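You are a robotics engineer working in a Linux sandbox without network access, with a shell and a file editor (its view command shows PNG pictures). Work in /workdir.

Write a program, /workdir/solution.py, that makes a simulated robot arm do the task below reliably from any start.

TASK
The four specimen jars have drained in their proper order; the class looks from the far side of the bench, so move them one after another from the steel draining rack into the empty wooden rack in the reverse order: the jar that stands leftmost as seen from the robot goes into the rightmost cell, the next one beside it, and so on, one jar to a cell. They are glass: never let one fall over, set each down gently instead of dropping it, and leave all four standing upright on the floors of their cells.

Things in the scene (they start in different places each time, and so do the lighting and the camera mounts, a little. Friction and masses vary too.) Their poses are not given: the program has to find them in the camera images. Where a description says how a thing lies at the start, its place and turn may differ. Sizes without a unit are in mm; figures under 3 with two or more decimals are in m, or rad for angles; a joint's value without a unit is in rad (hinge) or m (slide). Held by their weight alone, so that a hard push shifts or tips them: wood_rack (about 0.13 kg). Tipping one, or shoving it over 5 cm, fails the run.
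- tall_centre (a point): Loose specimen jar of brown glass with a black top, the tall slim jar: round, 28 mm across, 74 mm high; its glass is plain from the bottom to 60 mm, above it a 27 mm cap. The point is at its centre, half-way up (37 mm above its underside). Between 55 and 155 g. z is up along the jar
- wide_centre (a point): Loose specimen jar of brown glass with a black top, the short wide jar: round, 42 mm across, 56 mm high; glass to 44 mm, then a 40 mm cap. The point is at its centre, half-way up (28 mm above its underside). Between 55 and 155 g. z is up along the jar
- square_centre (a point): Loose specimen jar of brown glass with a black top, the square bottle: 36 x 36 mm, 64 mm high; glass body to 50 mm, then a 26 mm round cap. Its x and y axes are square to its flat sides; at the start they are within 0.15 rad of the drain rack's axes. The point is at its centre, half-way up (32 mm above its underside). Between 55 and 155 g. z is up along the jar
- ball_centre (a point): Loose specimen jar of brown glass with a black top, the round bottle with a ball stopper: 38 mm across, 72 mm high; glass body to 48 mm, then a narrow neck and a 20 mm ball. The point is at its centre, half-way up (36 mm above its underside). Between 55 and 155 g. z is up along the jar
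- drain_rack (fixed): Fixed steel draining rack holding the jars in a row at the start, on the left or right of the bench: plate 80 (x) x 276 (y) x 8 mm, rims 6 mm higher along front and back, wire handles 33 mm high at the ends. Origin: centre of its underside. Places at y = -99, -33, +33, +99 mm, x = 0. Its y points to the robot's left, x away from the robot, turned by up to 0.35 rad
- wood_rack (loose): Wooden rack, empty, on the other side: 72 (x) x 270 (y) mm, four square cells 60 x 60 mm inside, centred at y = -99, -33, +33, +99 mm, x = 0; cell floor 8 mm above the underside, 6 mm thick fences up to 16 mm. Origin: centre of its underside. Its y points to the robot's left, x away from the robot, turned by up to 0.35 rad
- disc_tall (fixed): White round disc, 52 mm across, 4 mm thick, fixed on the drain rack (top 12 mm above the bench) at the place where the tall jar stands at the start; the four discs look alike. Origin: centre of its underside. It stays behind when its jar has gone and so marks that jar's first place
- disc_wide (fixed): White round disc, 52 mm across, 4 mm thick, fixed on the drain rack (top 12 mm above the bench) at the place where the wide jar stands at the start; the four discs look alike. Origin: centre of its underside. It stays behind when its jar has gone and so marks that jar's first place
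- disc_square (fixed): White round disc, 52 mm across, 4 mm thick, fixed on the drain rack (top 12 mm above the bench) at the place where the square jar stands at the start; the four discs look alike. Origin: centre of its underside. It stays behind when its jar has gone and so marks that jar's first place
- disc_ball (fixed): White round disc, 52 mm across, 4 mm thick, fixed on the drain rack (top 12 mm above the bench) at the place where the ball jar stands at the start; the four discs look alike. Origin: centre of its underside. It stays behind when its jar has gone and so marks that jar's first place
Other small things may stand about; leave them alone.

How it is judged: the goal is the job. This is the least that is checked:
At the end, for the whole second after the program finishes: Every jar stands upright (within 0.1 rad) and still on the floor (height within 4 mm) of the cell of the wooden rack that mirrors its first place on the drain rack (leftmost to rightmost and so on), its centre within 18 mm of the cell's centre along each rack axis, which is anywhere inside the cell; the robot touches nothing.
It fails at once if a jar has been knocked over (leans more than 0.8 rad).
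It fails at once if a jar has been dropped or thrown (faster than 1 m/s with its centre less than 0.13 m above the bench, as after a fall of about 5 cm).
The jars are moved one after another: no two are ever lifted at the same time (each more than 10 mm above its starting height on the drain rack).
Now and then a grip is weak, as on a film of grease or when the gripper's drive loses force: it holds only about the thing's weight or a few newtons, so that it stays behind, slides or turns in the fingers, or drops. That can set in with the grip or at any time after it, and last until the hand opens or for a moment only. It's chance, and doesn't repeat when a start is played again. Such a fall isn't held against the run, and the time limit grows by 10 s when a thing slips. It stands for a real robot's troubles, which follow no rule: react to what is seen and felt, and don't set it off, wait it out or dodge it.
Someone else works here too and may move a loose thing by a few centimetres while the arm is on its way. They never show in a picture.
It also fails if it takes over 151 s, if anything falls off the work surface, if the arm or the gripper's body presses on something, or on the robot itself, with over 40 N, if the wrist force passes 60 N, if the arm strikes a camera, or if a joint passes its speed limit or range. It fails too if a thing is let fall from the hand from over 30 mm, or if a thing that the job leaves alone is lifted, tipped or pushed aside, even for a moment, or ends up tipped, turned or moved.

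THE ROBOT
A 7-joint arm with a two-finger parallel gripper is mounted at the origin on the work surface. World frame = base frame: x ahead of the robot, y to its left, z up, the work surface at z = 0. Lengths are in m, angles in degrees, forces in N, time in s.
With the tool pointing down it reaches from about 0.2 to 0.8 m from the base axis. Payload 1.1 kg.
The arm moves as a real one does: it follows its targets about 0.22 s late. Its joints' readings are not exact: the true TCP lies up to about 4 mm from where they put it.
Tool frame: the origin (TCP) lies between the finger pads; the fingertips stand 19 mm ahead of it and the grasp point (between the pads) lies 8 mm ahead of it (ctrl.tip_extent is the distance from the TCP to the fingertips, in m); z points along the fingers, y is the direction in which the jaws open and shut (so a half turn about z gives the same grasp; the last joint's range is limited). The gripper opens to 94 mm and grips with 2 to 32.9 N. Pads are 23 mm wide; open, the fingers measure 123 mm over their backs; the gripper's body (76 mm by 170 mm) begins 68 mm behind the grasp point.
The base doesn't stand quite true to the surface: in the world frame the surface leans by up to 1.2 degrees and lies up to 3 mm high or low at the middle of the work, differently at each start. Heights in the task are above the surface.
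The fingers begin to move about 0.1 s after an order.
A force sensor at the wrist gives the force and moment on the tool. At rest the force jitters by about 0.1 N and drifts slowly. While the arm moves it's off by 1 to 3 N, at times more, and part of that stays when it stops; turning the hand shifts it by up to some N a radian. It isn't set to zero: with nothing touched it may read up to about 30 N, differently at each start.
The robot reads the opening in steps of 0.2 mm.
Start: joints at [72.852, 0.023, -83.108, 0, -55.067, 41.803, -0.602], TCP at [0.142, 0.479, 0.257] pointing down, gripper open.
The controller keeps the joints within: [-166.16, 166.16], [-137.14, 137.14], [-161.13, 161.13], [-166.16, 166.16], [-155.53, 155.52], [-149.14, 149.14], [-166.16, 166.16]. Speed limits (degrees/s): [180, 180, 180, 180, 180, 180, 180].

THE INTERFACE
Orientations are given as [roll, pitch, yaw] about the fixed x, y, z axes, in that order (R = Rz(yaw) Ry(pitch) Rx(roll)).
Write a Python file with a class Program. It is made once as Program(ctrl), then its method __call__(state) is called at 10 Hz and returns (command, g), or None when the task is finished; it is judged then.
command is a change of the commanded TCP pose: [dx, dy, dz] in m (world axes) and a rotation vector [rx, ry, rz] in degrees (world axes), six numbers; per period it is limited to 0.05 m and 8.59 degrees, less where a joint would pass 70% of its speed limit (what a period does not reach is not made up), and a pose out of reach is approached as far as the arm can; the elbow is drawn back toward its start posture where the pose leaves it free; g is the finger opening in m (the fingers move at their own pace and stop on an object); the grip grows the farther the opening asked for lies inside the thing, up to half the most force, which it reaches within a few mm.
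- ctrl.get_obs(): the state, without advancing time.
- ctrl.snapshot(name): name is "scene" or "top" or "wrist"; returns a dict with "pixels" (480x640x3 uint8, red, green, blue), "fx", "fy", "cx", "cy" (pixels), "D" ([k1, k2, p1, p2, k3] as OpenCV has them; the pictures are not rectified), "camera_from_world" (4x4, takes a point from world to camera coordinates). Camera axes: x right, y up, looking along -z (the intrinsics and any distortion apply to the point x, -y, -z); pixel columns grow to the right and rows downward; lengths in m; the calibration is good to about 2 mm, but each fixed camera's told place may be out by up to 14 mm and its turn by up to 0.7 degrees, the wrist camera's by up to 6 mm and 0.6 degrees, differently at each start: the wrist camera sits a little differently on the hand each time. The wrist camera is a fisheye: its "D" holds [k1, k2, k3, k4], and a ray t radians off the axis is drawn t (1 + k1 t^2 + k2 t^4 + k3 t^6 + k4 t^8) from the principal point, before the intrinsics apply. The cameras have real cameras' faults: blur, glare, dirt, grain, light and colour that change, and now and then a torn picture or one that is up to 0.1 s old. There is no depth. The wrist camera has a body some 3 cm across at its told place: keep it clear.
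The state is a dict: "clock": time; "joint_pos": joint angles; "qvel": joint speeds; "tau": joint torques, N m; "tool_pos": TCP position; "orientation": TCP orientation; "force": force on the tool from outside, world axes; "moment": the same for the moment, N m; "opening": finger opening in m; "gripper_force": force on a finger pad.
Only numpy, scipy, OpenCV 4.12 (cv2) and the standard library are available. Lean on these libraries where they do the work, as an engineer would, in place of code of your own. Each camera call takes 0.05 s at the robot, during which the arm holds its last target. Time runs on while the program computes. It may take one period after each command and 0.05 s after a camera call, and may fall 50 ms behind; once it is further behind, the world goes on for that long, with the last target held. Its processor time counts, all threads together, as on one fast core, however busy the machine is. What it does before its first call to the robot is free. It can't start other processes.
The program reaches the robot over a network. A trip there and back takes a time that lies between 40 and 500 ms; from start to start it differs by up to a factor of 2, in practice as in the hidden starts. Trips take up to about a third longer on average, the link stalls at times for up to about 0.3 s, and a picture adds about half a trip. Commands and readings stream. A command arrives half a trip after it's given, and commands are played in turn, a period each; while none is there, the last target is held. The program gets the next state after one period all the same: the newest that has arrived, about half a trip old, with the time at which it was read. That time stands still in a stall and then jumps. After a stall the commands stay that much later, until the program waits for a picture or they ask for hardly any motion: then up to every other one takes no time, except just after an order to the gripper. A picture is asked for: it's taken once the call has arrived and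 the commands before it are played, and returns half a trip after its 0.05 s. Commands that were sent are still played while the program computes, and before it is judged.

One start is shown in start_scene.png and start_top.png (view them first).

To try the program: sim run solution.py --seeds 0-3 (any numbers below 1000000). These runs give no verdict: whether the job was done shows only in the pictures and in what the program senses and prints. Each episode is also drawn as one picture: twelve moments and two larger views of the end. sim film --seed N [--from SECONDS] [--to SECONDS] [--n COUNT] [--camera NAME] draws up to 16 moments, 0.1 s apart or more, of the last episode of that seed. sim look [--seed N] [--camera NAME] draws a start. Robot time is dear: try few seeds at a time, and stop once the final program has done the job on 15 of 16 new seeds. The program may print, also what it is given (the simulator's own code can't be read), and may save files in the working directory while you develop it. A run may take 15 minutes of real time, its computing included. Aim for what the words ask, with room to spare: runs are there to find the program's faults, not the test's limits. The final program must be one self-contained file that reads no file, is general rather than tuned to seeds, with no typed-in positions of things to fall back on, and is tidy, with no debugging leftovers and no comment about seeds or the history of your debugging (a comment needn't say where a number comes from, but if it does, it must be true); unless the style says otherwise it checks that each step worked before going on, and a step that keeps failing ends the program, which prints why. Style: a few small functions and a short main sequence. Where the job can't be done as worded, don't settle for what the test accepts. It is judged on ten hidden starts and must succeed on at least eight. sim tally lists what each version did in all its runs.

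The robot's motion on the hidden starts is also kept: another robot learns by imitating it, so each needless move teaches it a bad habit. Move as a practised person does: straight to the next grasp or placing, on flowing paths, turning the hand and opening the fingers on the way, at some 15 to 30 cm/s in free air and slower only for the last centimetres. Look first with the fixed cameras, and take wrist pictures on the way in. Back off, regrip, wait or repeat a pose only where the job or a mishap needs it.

View /workdir/start_scene.png

View /workdir/start_top.png

```bash
cd /workdir; ls -la; sim --help; sim run --help; sim look --help; sim film --help; nproc; python3 -c "import sys;print(sys.version)"; pip list 2>/dev/null
```

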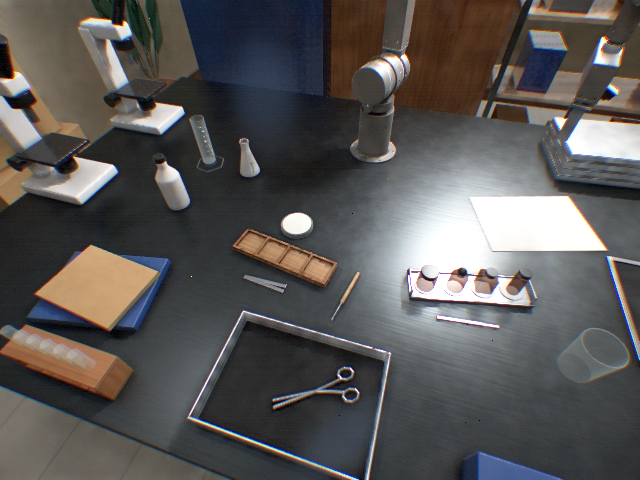

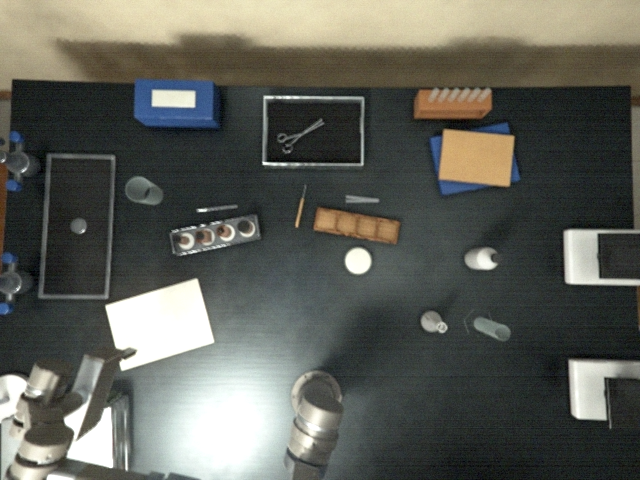

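```text
total 952
drwxr-xr-x  3 agent agent   4096 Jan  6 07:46 .
drwxr-xr-x 23 root  root    4096 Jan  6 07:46 ..
drwxr-xr-x  2 agent agent   4096 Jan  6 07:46 pics
-rw-r--r--  1 agent agent 459077 Jan  1  1970 start_scene.png
-rw-r--r--  1 agent agent 498854 Jan  1  1970 start_top.png
usage: sim [-h] {run,look,film,tally} ...

positional arguments:
  {run,look,film,tally}

options:
  -h, --help            show this help message and exit
usage: sim run [-h] [--seeds SEEDS] [--film] program

positional arguments:
  program

options:
  -h, --help     show this help message and exit
  --seeds SEEDS
  --film
usage: sim look [-h] [--seed SEED] [--camera CAMERA]

options:
  -h, --help       show this help message and exit
  --seed SEED
  --camera CAMERA
usage: sim film [-h] [--seed SEED] [--from START] [--to STOP] [--n N]
                [--camera CAMERA]

options:
  -h, --help       show this help message and exit
  --seed SEED
  --from START
  --to STOP
  --n N
  --camera CAMERA
4
3.13.15 (main, Aug  5 2026, 12:25:43) [GCC 15.3.0]
```

```bash
cd /workdir; mkdir -p dev data; cat > dev/grab.py <<'E'
import numpy as np, pickle, os, time
class Program:
    def __init__(s, ctrl):
        s.c=ctrl; s.n=0
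    def __call__(s, st):
        if s.n==0:
            print({k:np.round(v,4).tolist() for k,v in st.items()}, s.c.tip_extent, [a for a in dir(s.c) if a[0]!='_'])
            d={}
            for n in ['top','scene','wrist']:
                d[n]=s.c.snapshot(n); print(n, s.c.get_obs()['clock'], {k:np.round(v,4).tolist() for k,v in d[n].items() if k!='pixels'})
            d['st']=st
            k=len(os.listdir('data'))
            pickle.dump(d,open('data/s%03d_%d.pkl'%(k,os.getpid()),'wb'))
        s.n+=1
        return None
E
sim run dev/grab.py --seeds 0-3; ls data pics; python3 -c "import cv2,scipy,numpy;print(cv2.__version__,scipy.__version__,numpy.__version__)"
```

```text
seed 0: ran (1.85 s, 0.22 s of it while the program computed)
  peaks (forces smoothed over 0.04 s; joint_speed as a share of its limit): {'wrist_N': 0.02, 'joint_speed': 0.0}
  printed:
    {'clock': 0.0, 'joint_pos': [72.8515, 0.0567, -83.1659, 0.0055, -55.0797, 41.8023, -0.6013], 'qvel': [-0.1252, -0.0576, -0.054, 0.0096, 0.0348, 0.1984, 0.0269], 'tau': [-0.0593, -16.048, 20.5719, -0.458, 1.3209, 0.0122, 0.023], 'tool_pos': [0.1422, 0.4789, 0.2567], 'orientation': [179.9935, -0.1044, -106.5465], 'force': [2.4178, 4.6563, -7.7999], 'moment': [0.1983, -0.0198, 0.0484], 'gripper_force': 0.0, 'opening': 0.0941} 0.019 ['PlanningError', 'get_obs', 'snapshot', 'tip_extent']
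    top 0.0917 {'fx': 377.7, 'fy': 377.7, 'cx': 326.7, 'cy': 238.5, 'D': [0.0532, 0.0, 0.0, 0.0, 0.0], 'camera_from_world': [[-0.013, -0.9999, -0.0096, -0.0278], [0.9971, -0.0137, 0.0745, -0.5224], [-0.0746, -0.0086, 0.9972, -1.1677], [0.0, 0.0, 0.0, 1.0]]}
    scene 0.4167 {'fx': 332.1778, 'fy': 332.1778, 'cx': 319.5, 'cy': 239.5, 'D': [0.001, -0.0002, 0.0, 0.0, 0.0], 'camera_from_world': [[-0.3089, 0.9508, 0.0235, 0.1722], [-0.7335, -0.2539, 0.6305, 0.3213], [0.6055, 0.1776, 0.7758, -1.1809], [0.0, 0.0, 0.0, 1.0]]}
    wrist 0.5333 {'fx': 247.428, 'fy': 247.496, 'cx': 318.264, 'cy': 241.052, 'D': [-0.0237, 0.0026, -0.002, 0.0001], 'camera_from_world': [[0.9589, -0.2839, 0.0007, 0.0078], [0.2747, 0.9274, -0.254, -0.4508], [0.0714, 0.2437, 0.9672, -0.5221], [0.0, 0.0, 0.0, 1.0]]}
seed 1: ran (1.92 s, 0.25 s of it while the program computed)
  peaks (forces smoothed over 0.04 s; joint_speed as a share of its limit): {'wrist_N': 0.02, 'joint_speed': 0.0}
  printed:
    {'clock': 0.0, 'joint_pos': [72.8523, 0.0562, -83.166, 0.0057, -55.0797, 41.8034, -0.6017], 'qvel': [-0.1123, -0.0088, 0.1182, 0.1065, 0.1101, 0.096, 0.0616], 'tau': [-0.2949, -15.6708, 20.5914, -0.4657, 1.3893, -0.0035, 0.0227], 'tool_pos': [0.1422, 0.4789, 0.2567], 'orientation': [179.9932, -0.1053, -106.5453], 'force': [0.696, -4.4324, -2.0111], 'moment': [0.008, -0.0268, 0.0514], 'gripper_force': 0.0, 'opening': 0.0941} 0.019 ['PlanningError', 'get_obs', 'snapshot', 'tip_extent']
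    top 0.35 {'fx': 377.7, 'fy': 377.7, 'cx': 326.7, 'cy': 238.5, 'D': [0.0532, 0.0, 0.0, 0.0, 0.0], 'camera_from_world': [[-0.02, -0.9998, -0.0062, -0.0006], [0.9974, -0.0204, 0.0688, -0.5087], [-0.0689, -0.0048, 0.9976, -1.1844], [0.0, 0.0, 0.0, 1.0]]}
    scene 0.4667 {'fx': 332.1778, 'fy': 332.1778, 'cx': 319.5, 'cy': 239.5, 'D': [0.001, -0.0002, 0.0, 0.0, 0.0], 'camera_from_world': [[-0.2567, 0.9664, 0.0129, 0.1406], [-0.7266, -0.2018, 0.6568, 0.3379], [0.6373, 0.1593, 0.754, -1.1597], [0.0, 0.0, 0.0, 1.0]]}
    wrist 0.5917 {'fx': 247.428, 'fy': 247.496, 'cx': 318.264, 'cy': 241.052, 'D': [-0.0237, 0.0026, -0.002, 0.0001], 'camera_from_world': [[0.9589, -0.2839, 0.0007, 0.0078], [0.2747, 0.9274, -0.254, -0.4508], [0.0715, 0.2437, 0.9672, -0.5221], [0.0, 0.0, 0.0, 1.0]]}
seed 2: ran (1.72 s, 0.09 s of it while the program computed)
  peaks (forces smoothed over 0.04 s; joint_speed as a share of its limit): {'wrist_N': 0.02, 'joint_speed': 0.0}
  printed:
    {'clock': 0.0, 'joint_pos': [72.8518, 0.057, -83.1648, 0.0054, -55.0799, 41.8028, -0.6015], 'qvel': [0.0815, 0.0439, 0.1004, -0.1208, 0.0841, 0.0809, 0.0065], 'tau': [-0.0029, -20.9282, 20.4264, -0.4491, 1.3175, 0.0231, -0.004], 'tool_pos': [0.1422, 0.4789, 0.2567], 'orientation': [179.9936, -0.1045, -106.546], 'force': [-0.1807, -1.6944, -6.6919], 'moment': [-0.0241, -0.0936, 0.0235], 'gripper_force': 0.0, 'opening': 0.0941} 0.019 ['PlanningError', 'get_obs', 'snapshot', 'tip_extent']
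    top 0.0917 {'fx': 377.7, 'fy': 377.7, 'cx': 326.7, 'cy': 238.5, 'D': [0.0532, 0.0, 0.0, 0.0, 0.0], 'camera_from_world': [[0.0132, -0.9999, 0.01, -0.0398], [0.9961, 0.0141, 0.0876, -0.5253], [-0.0877, 0.0088, 0.9961, -1.1869], [0.0, 0.0, 0.0, 1.0]]}
    scene 0.2917 {'fx': 332.1778, 'fy': 332.1778, 'cx': 319.5, 'cy': 239.5, 'D': [0.001, -0.0002, 0.0, 0.0, 0.0], 'camera_from_world': [[-0.3188, 0.9478, 0.0037, 0.1907], [-0.7302, -0.2481, 0.6366, 0.3405], [0.6043, 0.2003, 0.7712, -1.1724], [0.0, 0.0, 0.0, 1.0]]}
    wrist 0.4083 {'fx': 247.428, 'fy': 247.496, 'cx': 318.264, 'cy': 241.052, 'D': [-0.0237, 0.0026, -0.002, 0.0001], 'camera_from_world': [[0.9589, -0.2839, 0.0007, 0.0078], [0.2747, 0.9274, -0.254, -0.4508], [0.0714, 0.2437, 0.9672, -0.5221], [0.0, 0.0, 0.0, 1.0]]}
seed 3: ran (1.72 s)
  peaks (forces smoothed over 0.04 s; joint_speed as a share of its limit): {'wrist_N': 0.01, 'joint_speed': 0.0}
  printed:
    {'clock': 0.0, 'joint_pos': [72.8509, 0.0569, -83.1669, 0.0046, -55.0793, 41.8027, -0.6015], 'qvel': [0.011, 0.0727, -0.0209, -0.0743, -0.0177, -0.1172, -0.0075], 'tau': [0.3019, -16.0495, 15.7852, -0.4138, 1.3245, 0.0295, 0.0276], 'tool_pos': [0.1422, 0.4789, 0.2567], 'orientation': [179.9943, -0.1057, -106.5471], 'force': [2.1958, -0.0088, 0.2051], 'moment': [-0.0031, -0.0293, 0.013], 'gripper_force': 0.0, 'opening': 0.0941} 0.019 ['PlanningError', 'get_obs', 'snapshot', 'tip_extent']
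    top 0.1167 {'fx': 377.7, 'fy': 377.7, 'cx': 326.7, 'cy': 238.5, 'D': [0.0532, 0.0, 0.0, 0.0, 0.0], 'camera_from_world': [[0.0238, -0.9997, -0.0097, -0.0262], [0.9972, 0.0231, 0.0705, -0.4963], [-0.0703, -0.0113, 0.9975, -1.193], [0.0, 0.0, 0.0, 1.0]]}
    scene 0.25 {'fx': 332.1778, 'fy': 332.1778, 'cx': 319.5, 'cy': 239.5, 'D': [0.001, -0.0002, 0.0, 0.0, 0.0], 'camera_from_world': [[-0.3016, 0.9534, -0.0088, 0.1859], [-0.7478, -0.2309, 0.6225, 0.3524], [0.5914, 0.1943, 0.7826, -1.1647], [0.0, 0.0, 0.0, 1.0]]}
    wrist 0.3917 {'fx': 247.428, 'fy': 247.496, 'cx': 318.264, 'cy': 241.052, 'D': [-0.0237, 0.0026, -0.002, 0.0001], 'camera_from_world': [[0.9589, -0.2839, 0.0007, 0.0078], [0.2748, 0.9274, -0.254, -0.4508], [0.0714, 0.2437, 0.9672, -0.5221], [0.0, 0.0, 0.0, 1.0]]}
4 run
data:
s000_939.pkl
s001_941.pkl
s002_934.pkl
s003_938.pkl

pics:
4.12.0 1.16.1 2.3.5
```

```bash
cd /workdir; sim run dev/grab.py --seeds 4-15 | grep -E "^seed|top 0" | cut -c1-60; cat > dev/mont.py <<'E'
import pickle,glob,cv2,numpy as np,sys
fs=sorted(glob.glob('data/s*.pkl'))
for cam in ['top','scene','wrist']:
    ims=[pickle.load(open(f,'rb'))[cam]['pixels'][:,:,::-1] for f in fs]
    for k in range(0,len(ims),8):
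        a=ims[k:k+8]; a+= [a[0]*0]*(9-len(a))
        cv2.imwrite(f'pics/m_{cam}{k//8}.png',np.vstack([np.hstack(a[i:i+3]) for i in (0,3,6)]))
E
python3 dev/mont.py; ls data
```

View /workdir/pics/m_top0.png

View /workdir/pics/m_scene0.png

```text
seed 4: ran (1.94 s, 0.31 s of it while the program computed
    top 0.4 {'fx': 377.7, 'fy': 377.7, 'cx': 326.7, 'cy': 23
seed 5: ran (1.75 s, 0.05 s of it while the program computed
    top 0.1583 {'fx': 377.7, 'fy': 377.7, 'cx': 326.7, 'cy':
seed 6: ran (1.63 s)
    top 0.0917 {'fx': 377.7, 'fy': 377.7, 'cx': 326.7, 'cy':
seed 7: ran (2.03 s, 0.32 s of it while the program computed
    top 0.4333 {'fx': 377.7, 'fy': 377.7, 'cx': 326.7, 'cy':
seed 8: ran (1.97 s, 0.26 s of it while the program computed
    top 0.3667 {'fx': 377.7, 'fy': 377.7, 'cx': 326.7, 'cy':
seed 9: ran (1.73 s, 0.1 s of it while the program computed)
    top 0.0917 {'fx': 377.7, 'fy': 377.7, 'cx': 326.7, 'cy':
seed 10: ran (1.63 s)
    top 0.0917 {'fx': 377.7, 'fy': 377.7, 'cx': 326.7, 'cy':
seed 11: ran (1.77 s, 0.11 s of it while the program compute
    top 0.0917 {'fx': 377.7, 'fy': 377.7, 'cx': 326.7, 'cy':
seed 12: ran (1.7 s)
    top 0.1083 {'fx': 377.7, 'fy': 377.7, 'cx': 326.7, 'cy':
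seed 13: ran (1.71 s)
    top 0.1083 {'fx': 377.7, 'fy': 377.7, 'cx': 326.7, 'cy':
seed 14: ran (1.65 s)
    top 0.1 {'fx': 377.7, 'fy': 377.7, 'cx': 326.7, 'cy': 23
seed 15: ran (1.72 s)
    top 0.1167 {'fx': 377.7, 'fy': 377.7, 'cx': 326.7, 'cy':
s000_939.pkl
s001_941.pkl
s002_934.pkl
s003_938.pkl
s004_1581.pkl
s005_1576.pkl
s006_1577.pkl
s007_1578.pkl
s008_1987.pkl
s009_2197.pkl
s010_2191.pkl
s011_2194.pkl
s012_2353.pkl
s013_2678.pkl
s014_2718.pkl
s015_2861.pkl
```

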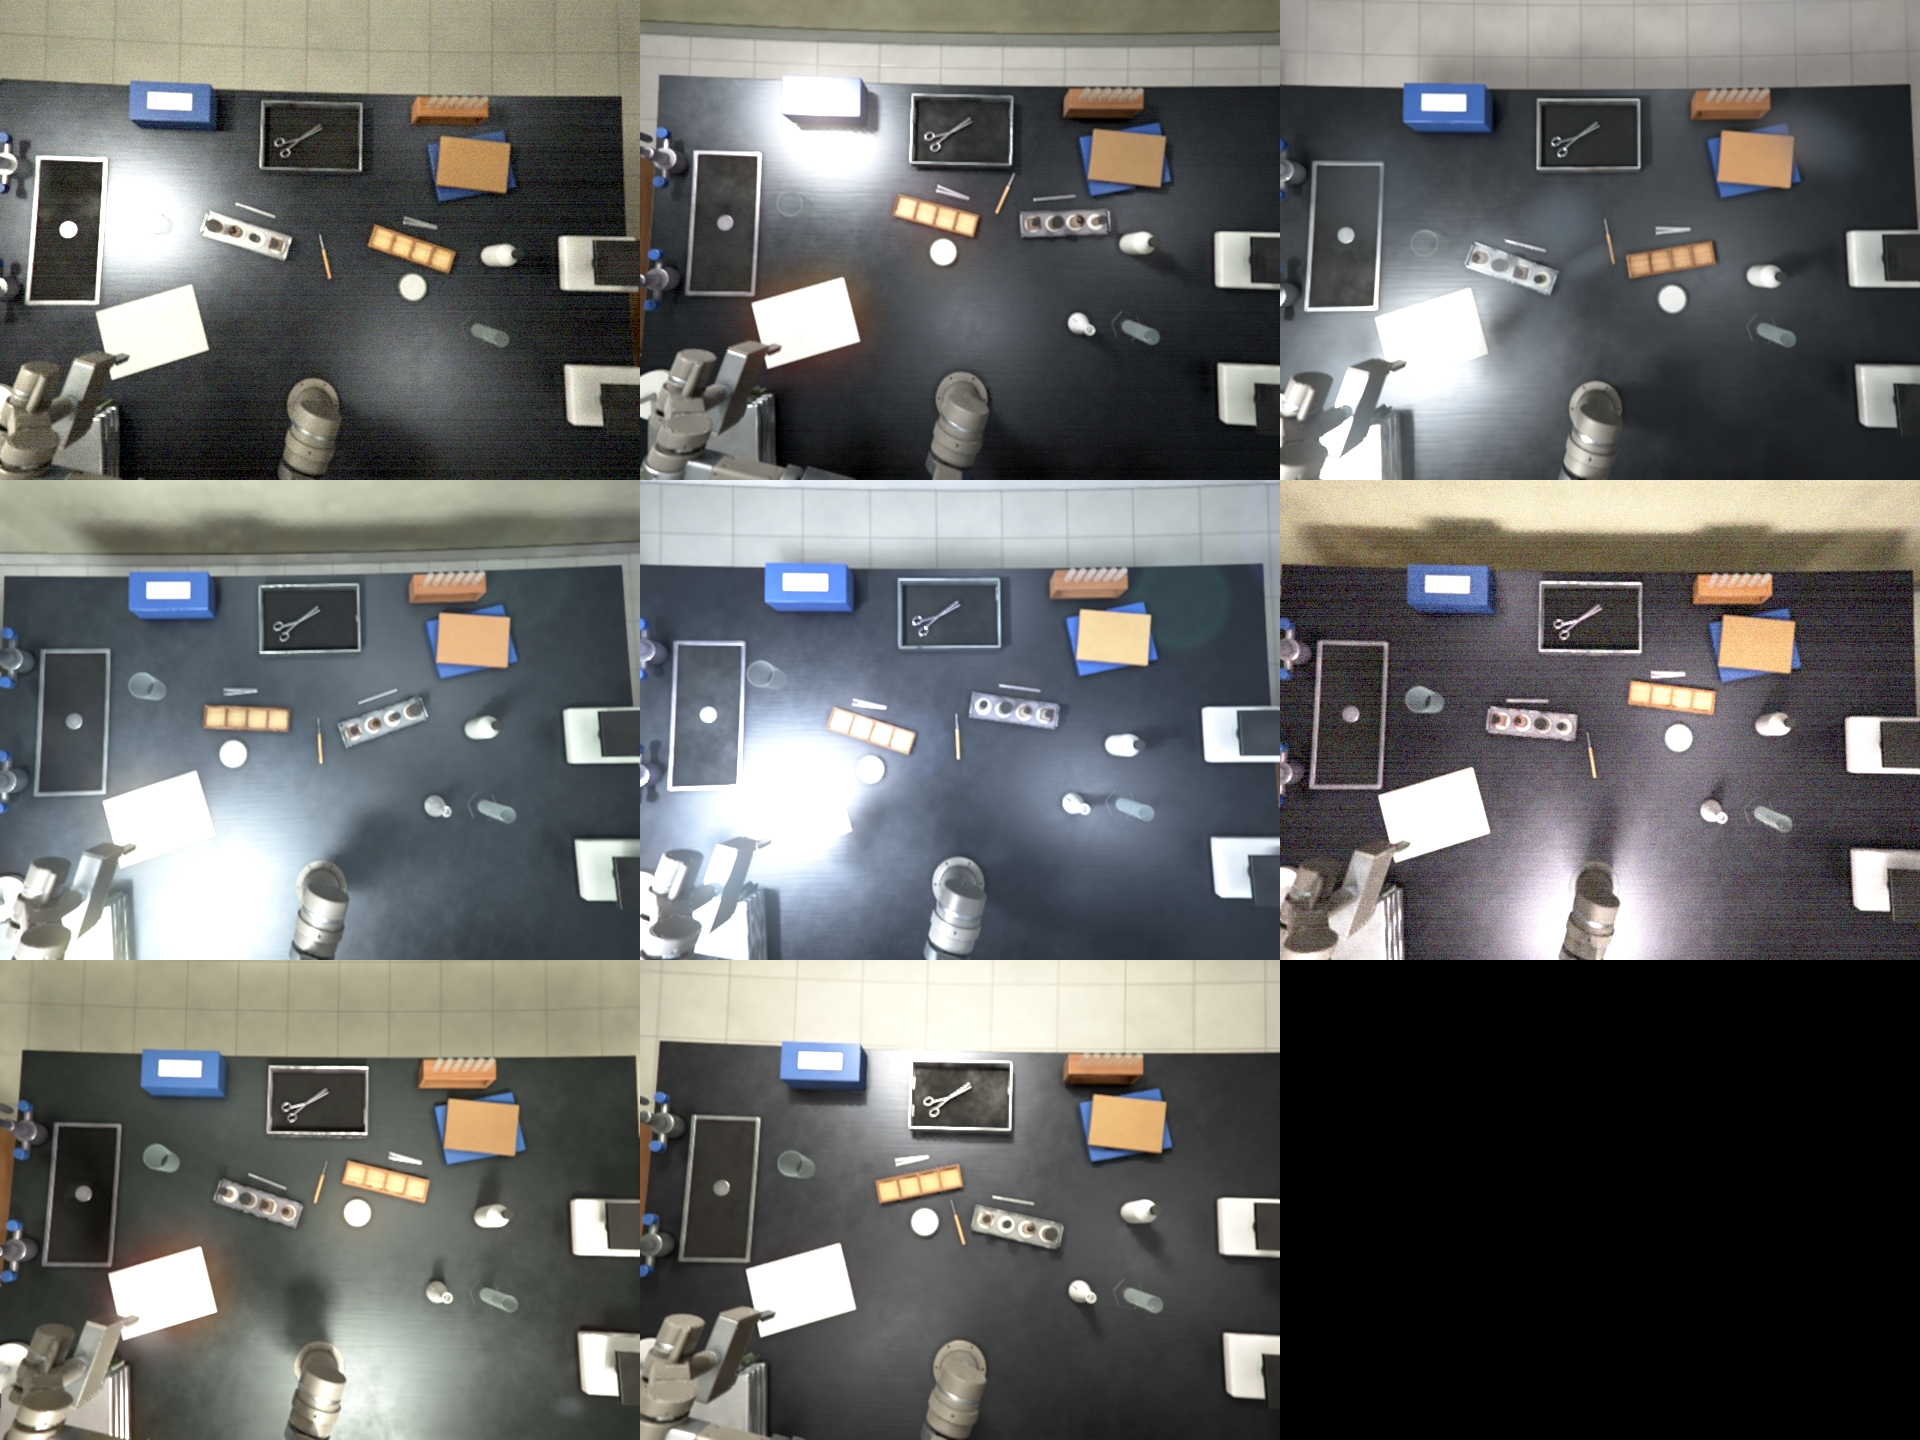

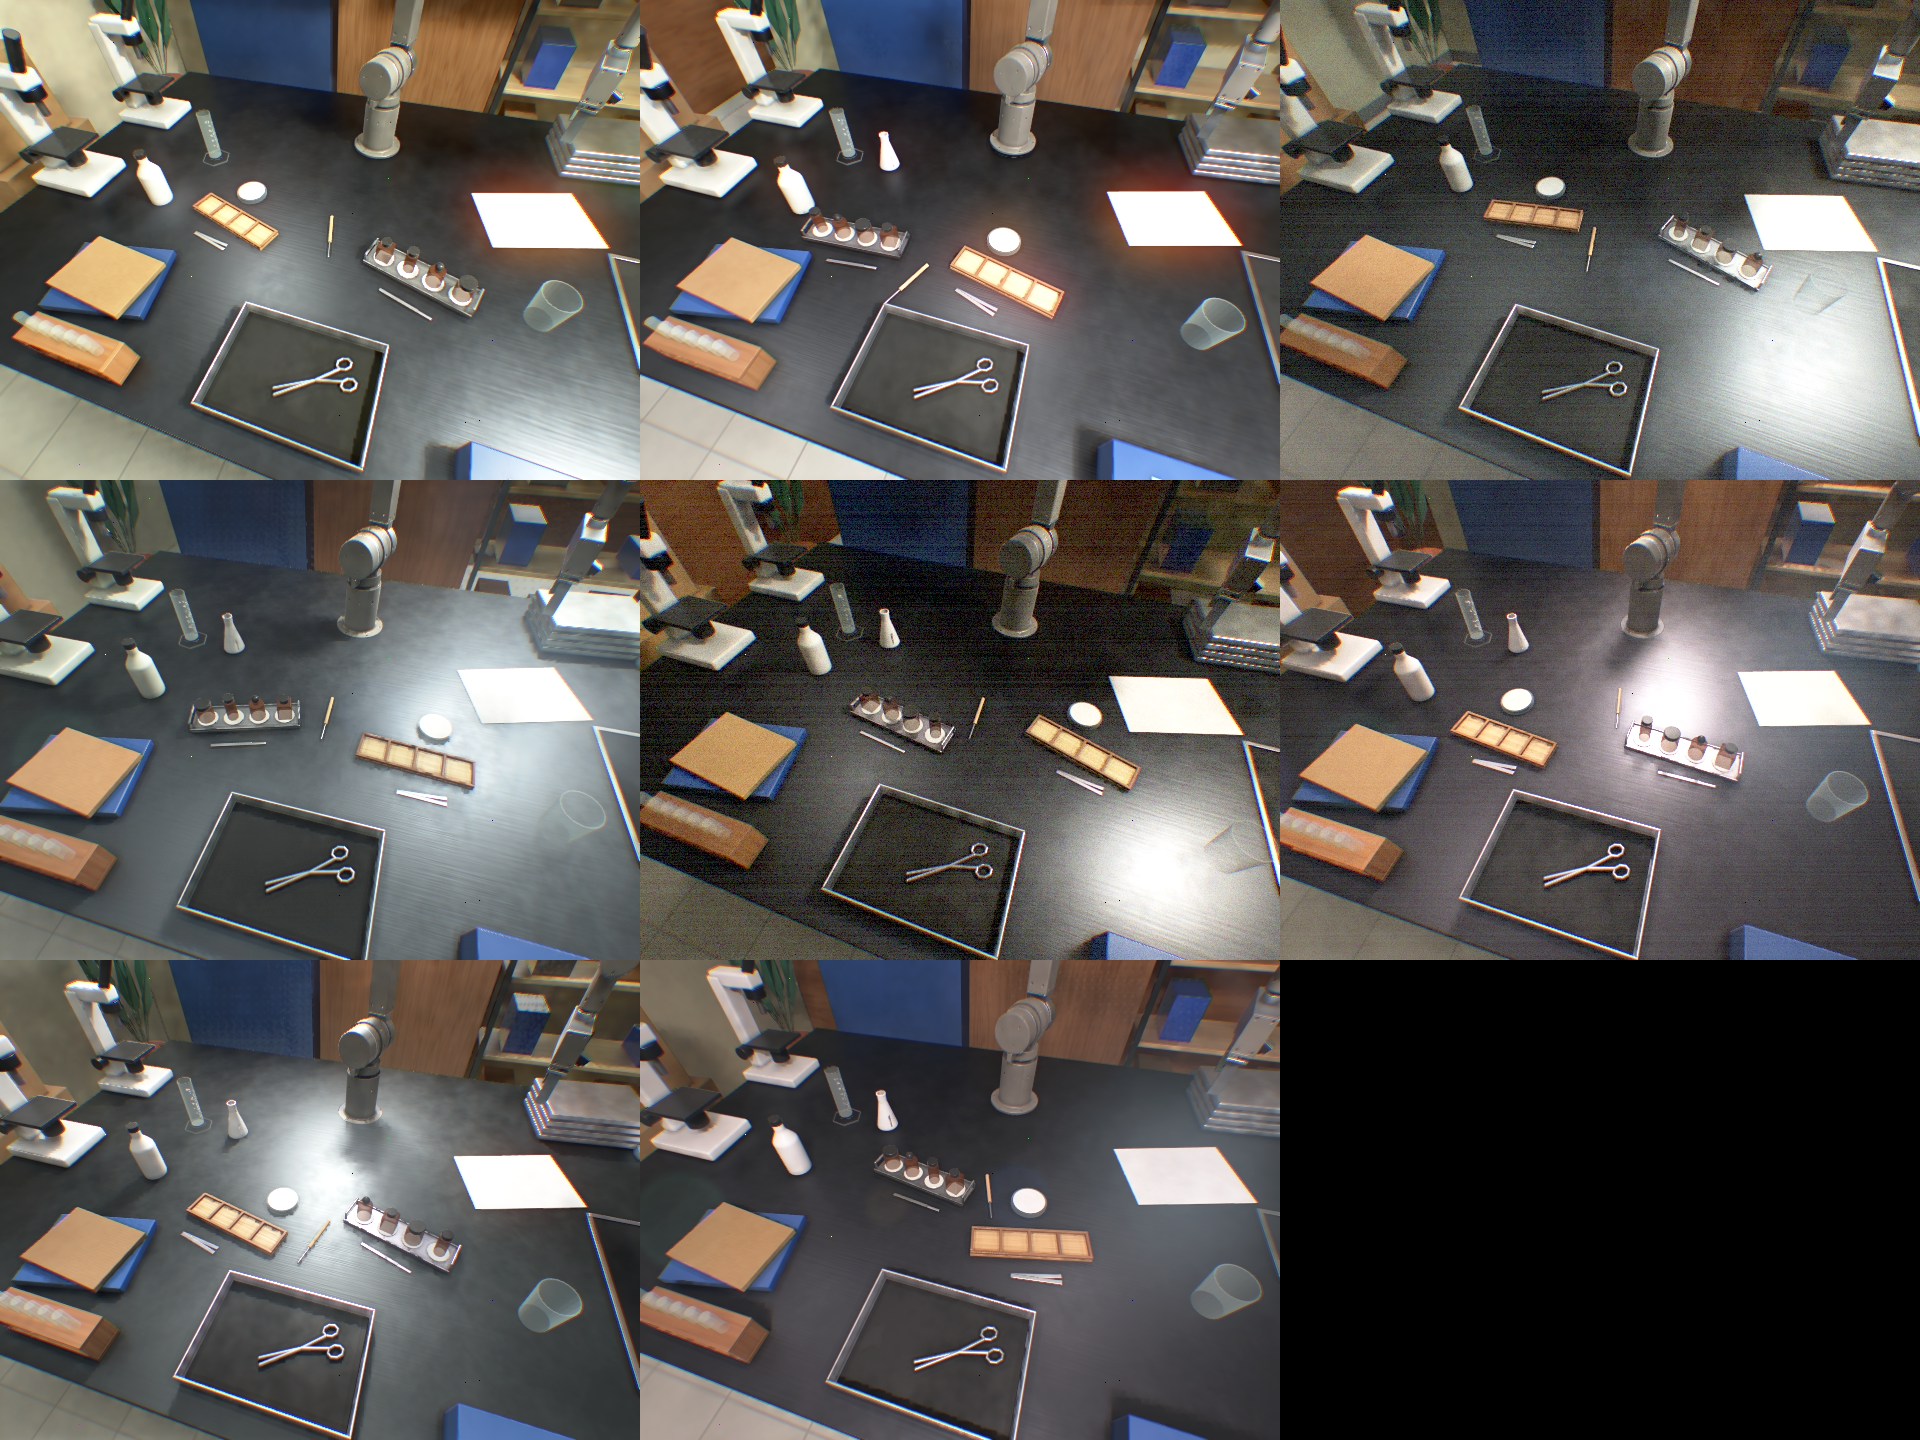

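View /workdir/pics/m_wrist0.png

View /workdir/pics/m_top1.png

```bash
cd /workdir; python3 -c "
import pickle,glob,numpy as np
from scipy.spatial.transform import Rotation as R
np.set_printoptions(precision=4,suppress=True)
for f in sorted(glob.glob('data/s*.pkl'))[:3]:
    d=pickle.load(open(f,'rb')); st=d['st']
    T=np.eye(4);T[:3,:3]=R.from_euler('xyz',st['orientation'],degrees=True).as_matrix();T[:3,3]=st['tool_pos']
    print(np.linalg.inv(T)@np.linalg.inv(d['wrist']['camera_from_world']))
    for c in ['top','scene']: print(np.linalg.inv(d[c]['camera_from_world'])[:3,3])
"
```

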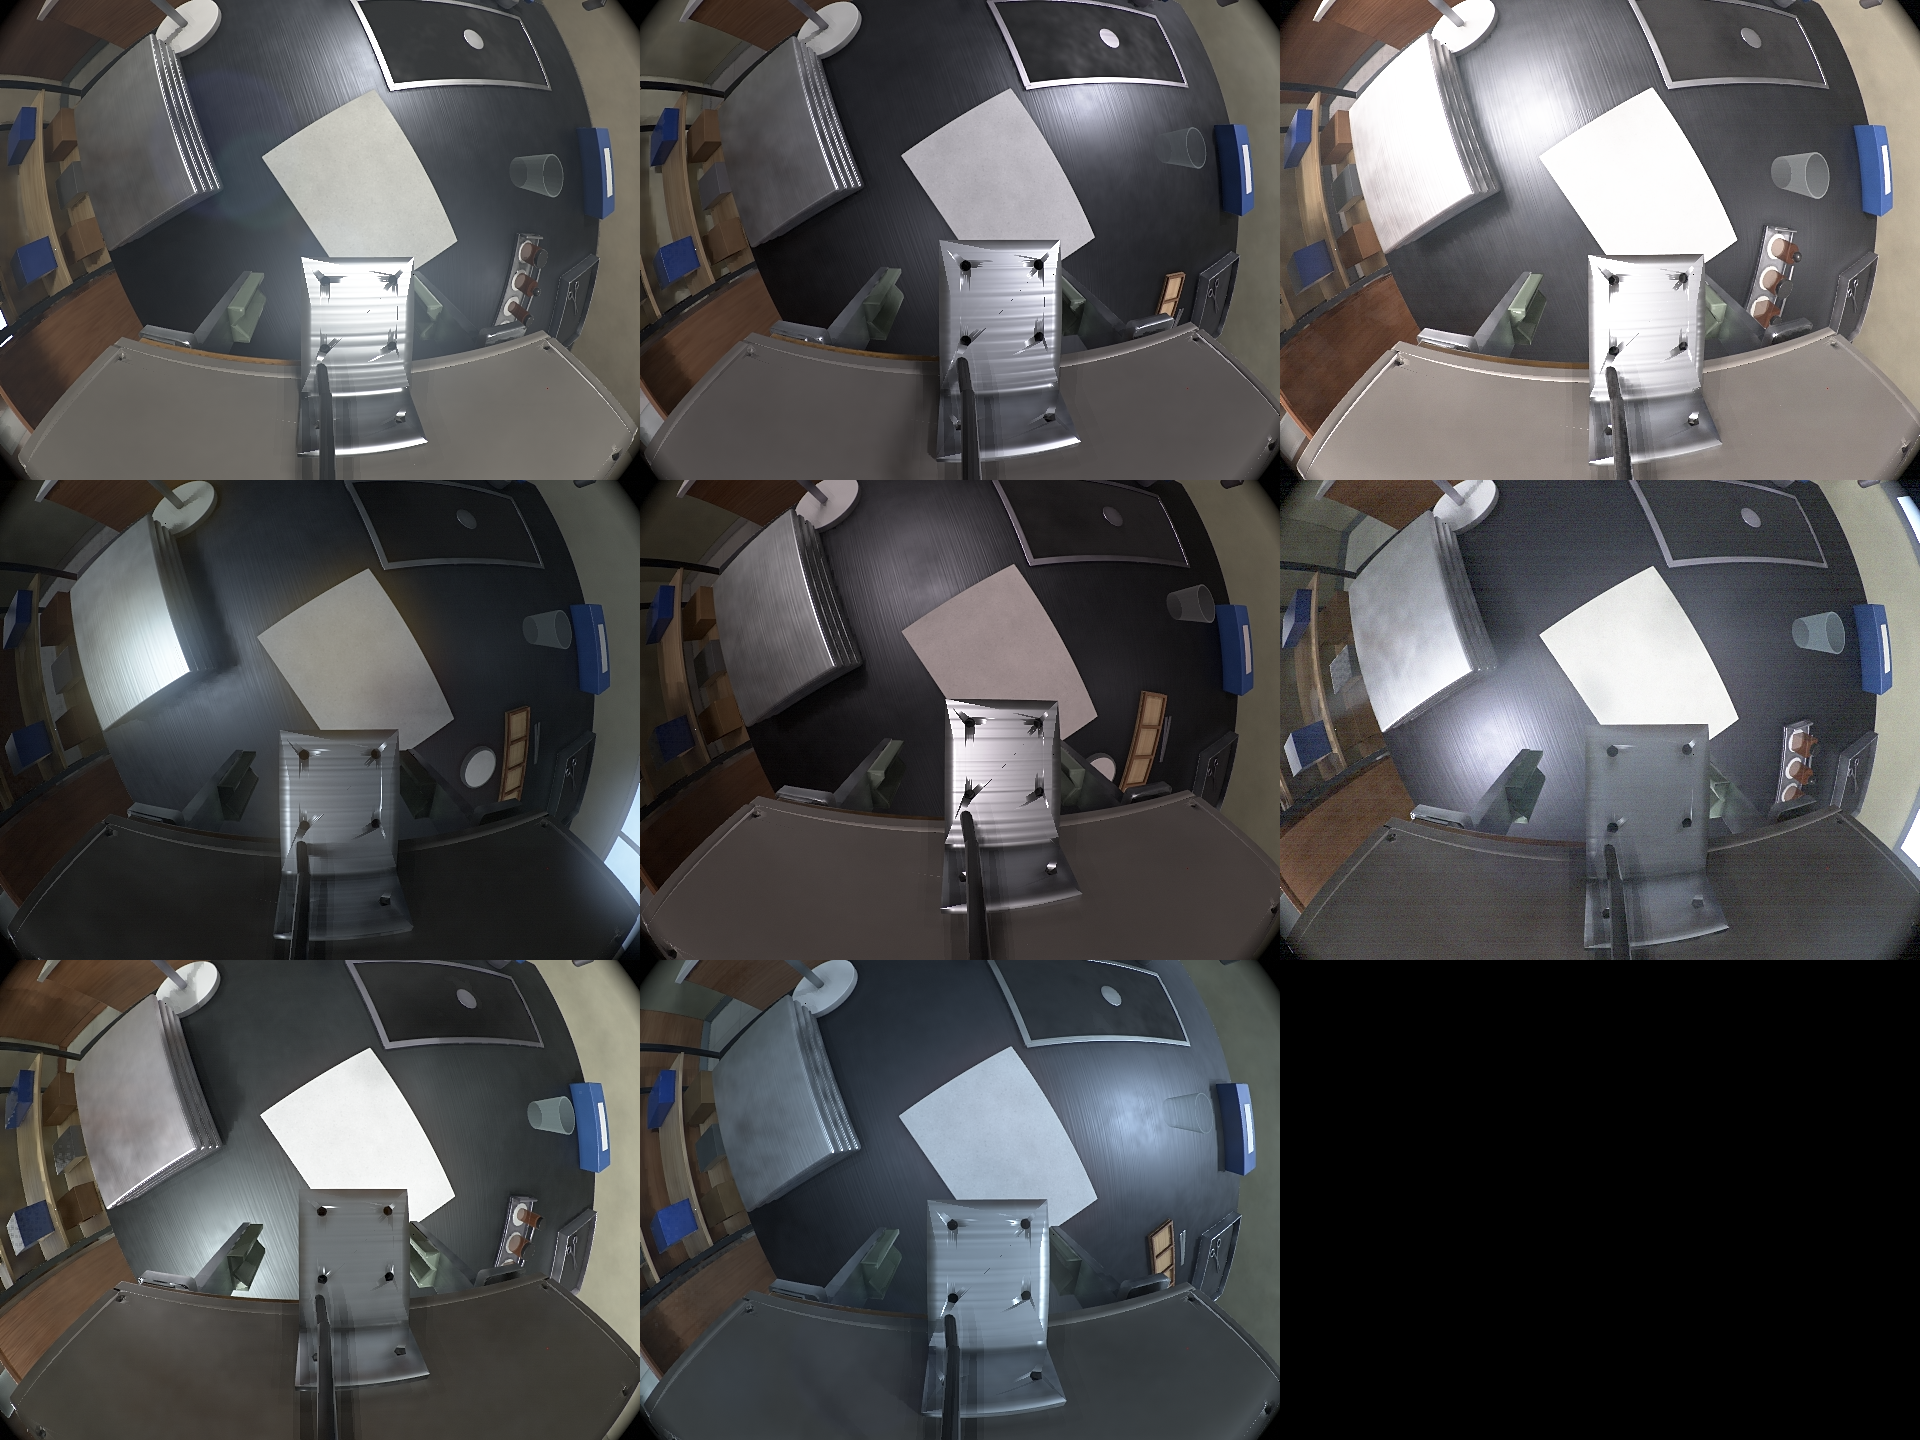

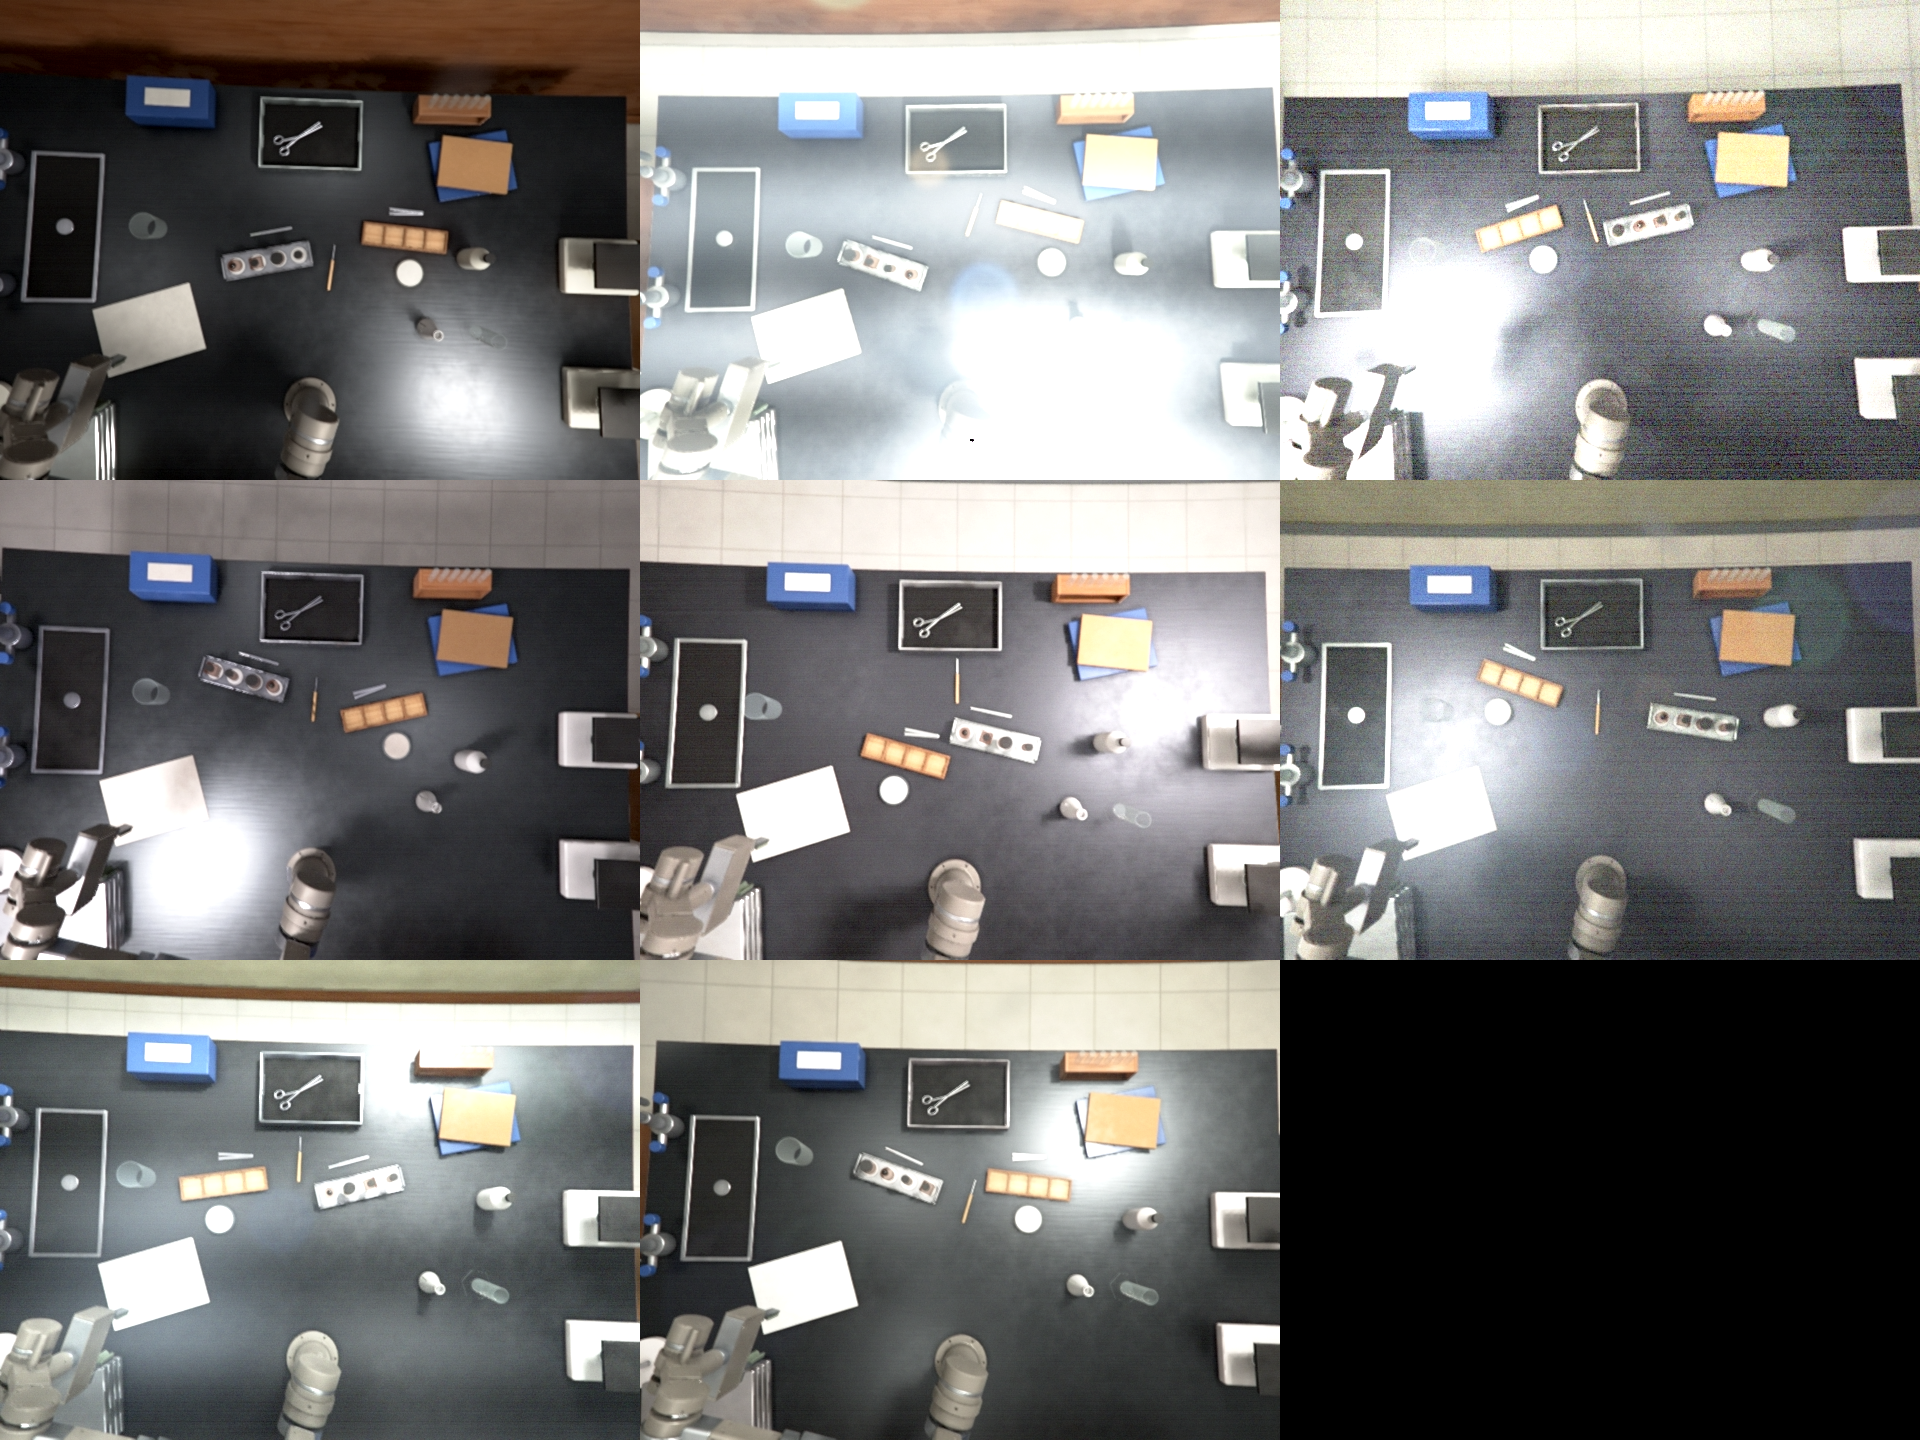

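```text
[[-0.0009 -0.9677 -0.2522 -0.0688]
 [-1.      0.0007  0.001   0.0086]
 [-0.0008  0.2522 -0.9677 -0.134 ]
 [ 0.      0.      0.      1.    ]]
[ 0.4197 -0.0219  1.2287]
[1.0179 0.1385 0.6867]
[[-0.001  -0.9677 -0.2522 -0.0688]
 [-1.      0.0007  0.001   0.0086]
 [-0.0008  0.2522 -0.9677 -0.134 ]
 [ 0.      0.      0.      1.    ]]
[ 0.4118 -0.0282  1.2247]
[1.0085 0.1304 0.6937]
[[-0.001  -0.9677 -0.2522 -0.0688]
 [-1.      0.0007  0.001   0.0086]
 [-0.0008  0.2522 -0.9677 -0.134 ]
 [ 0.      0.      0.      1.    ]]
[ 0.4334 -0.045   1.2031]
[1.0038 0.1275 0.7096]
```

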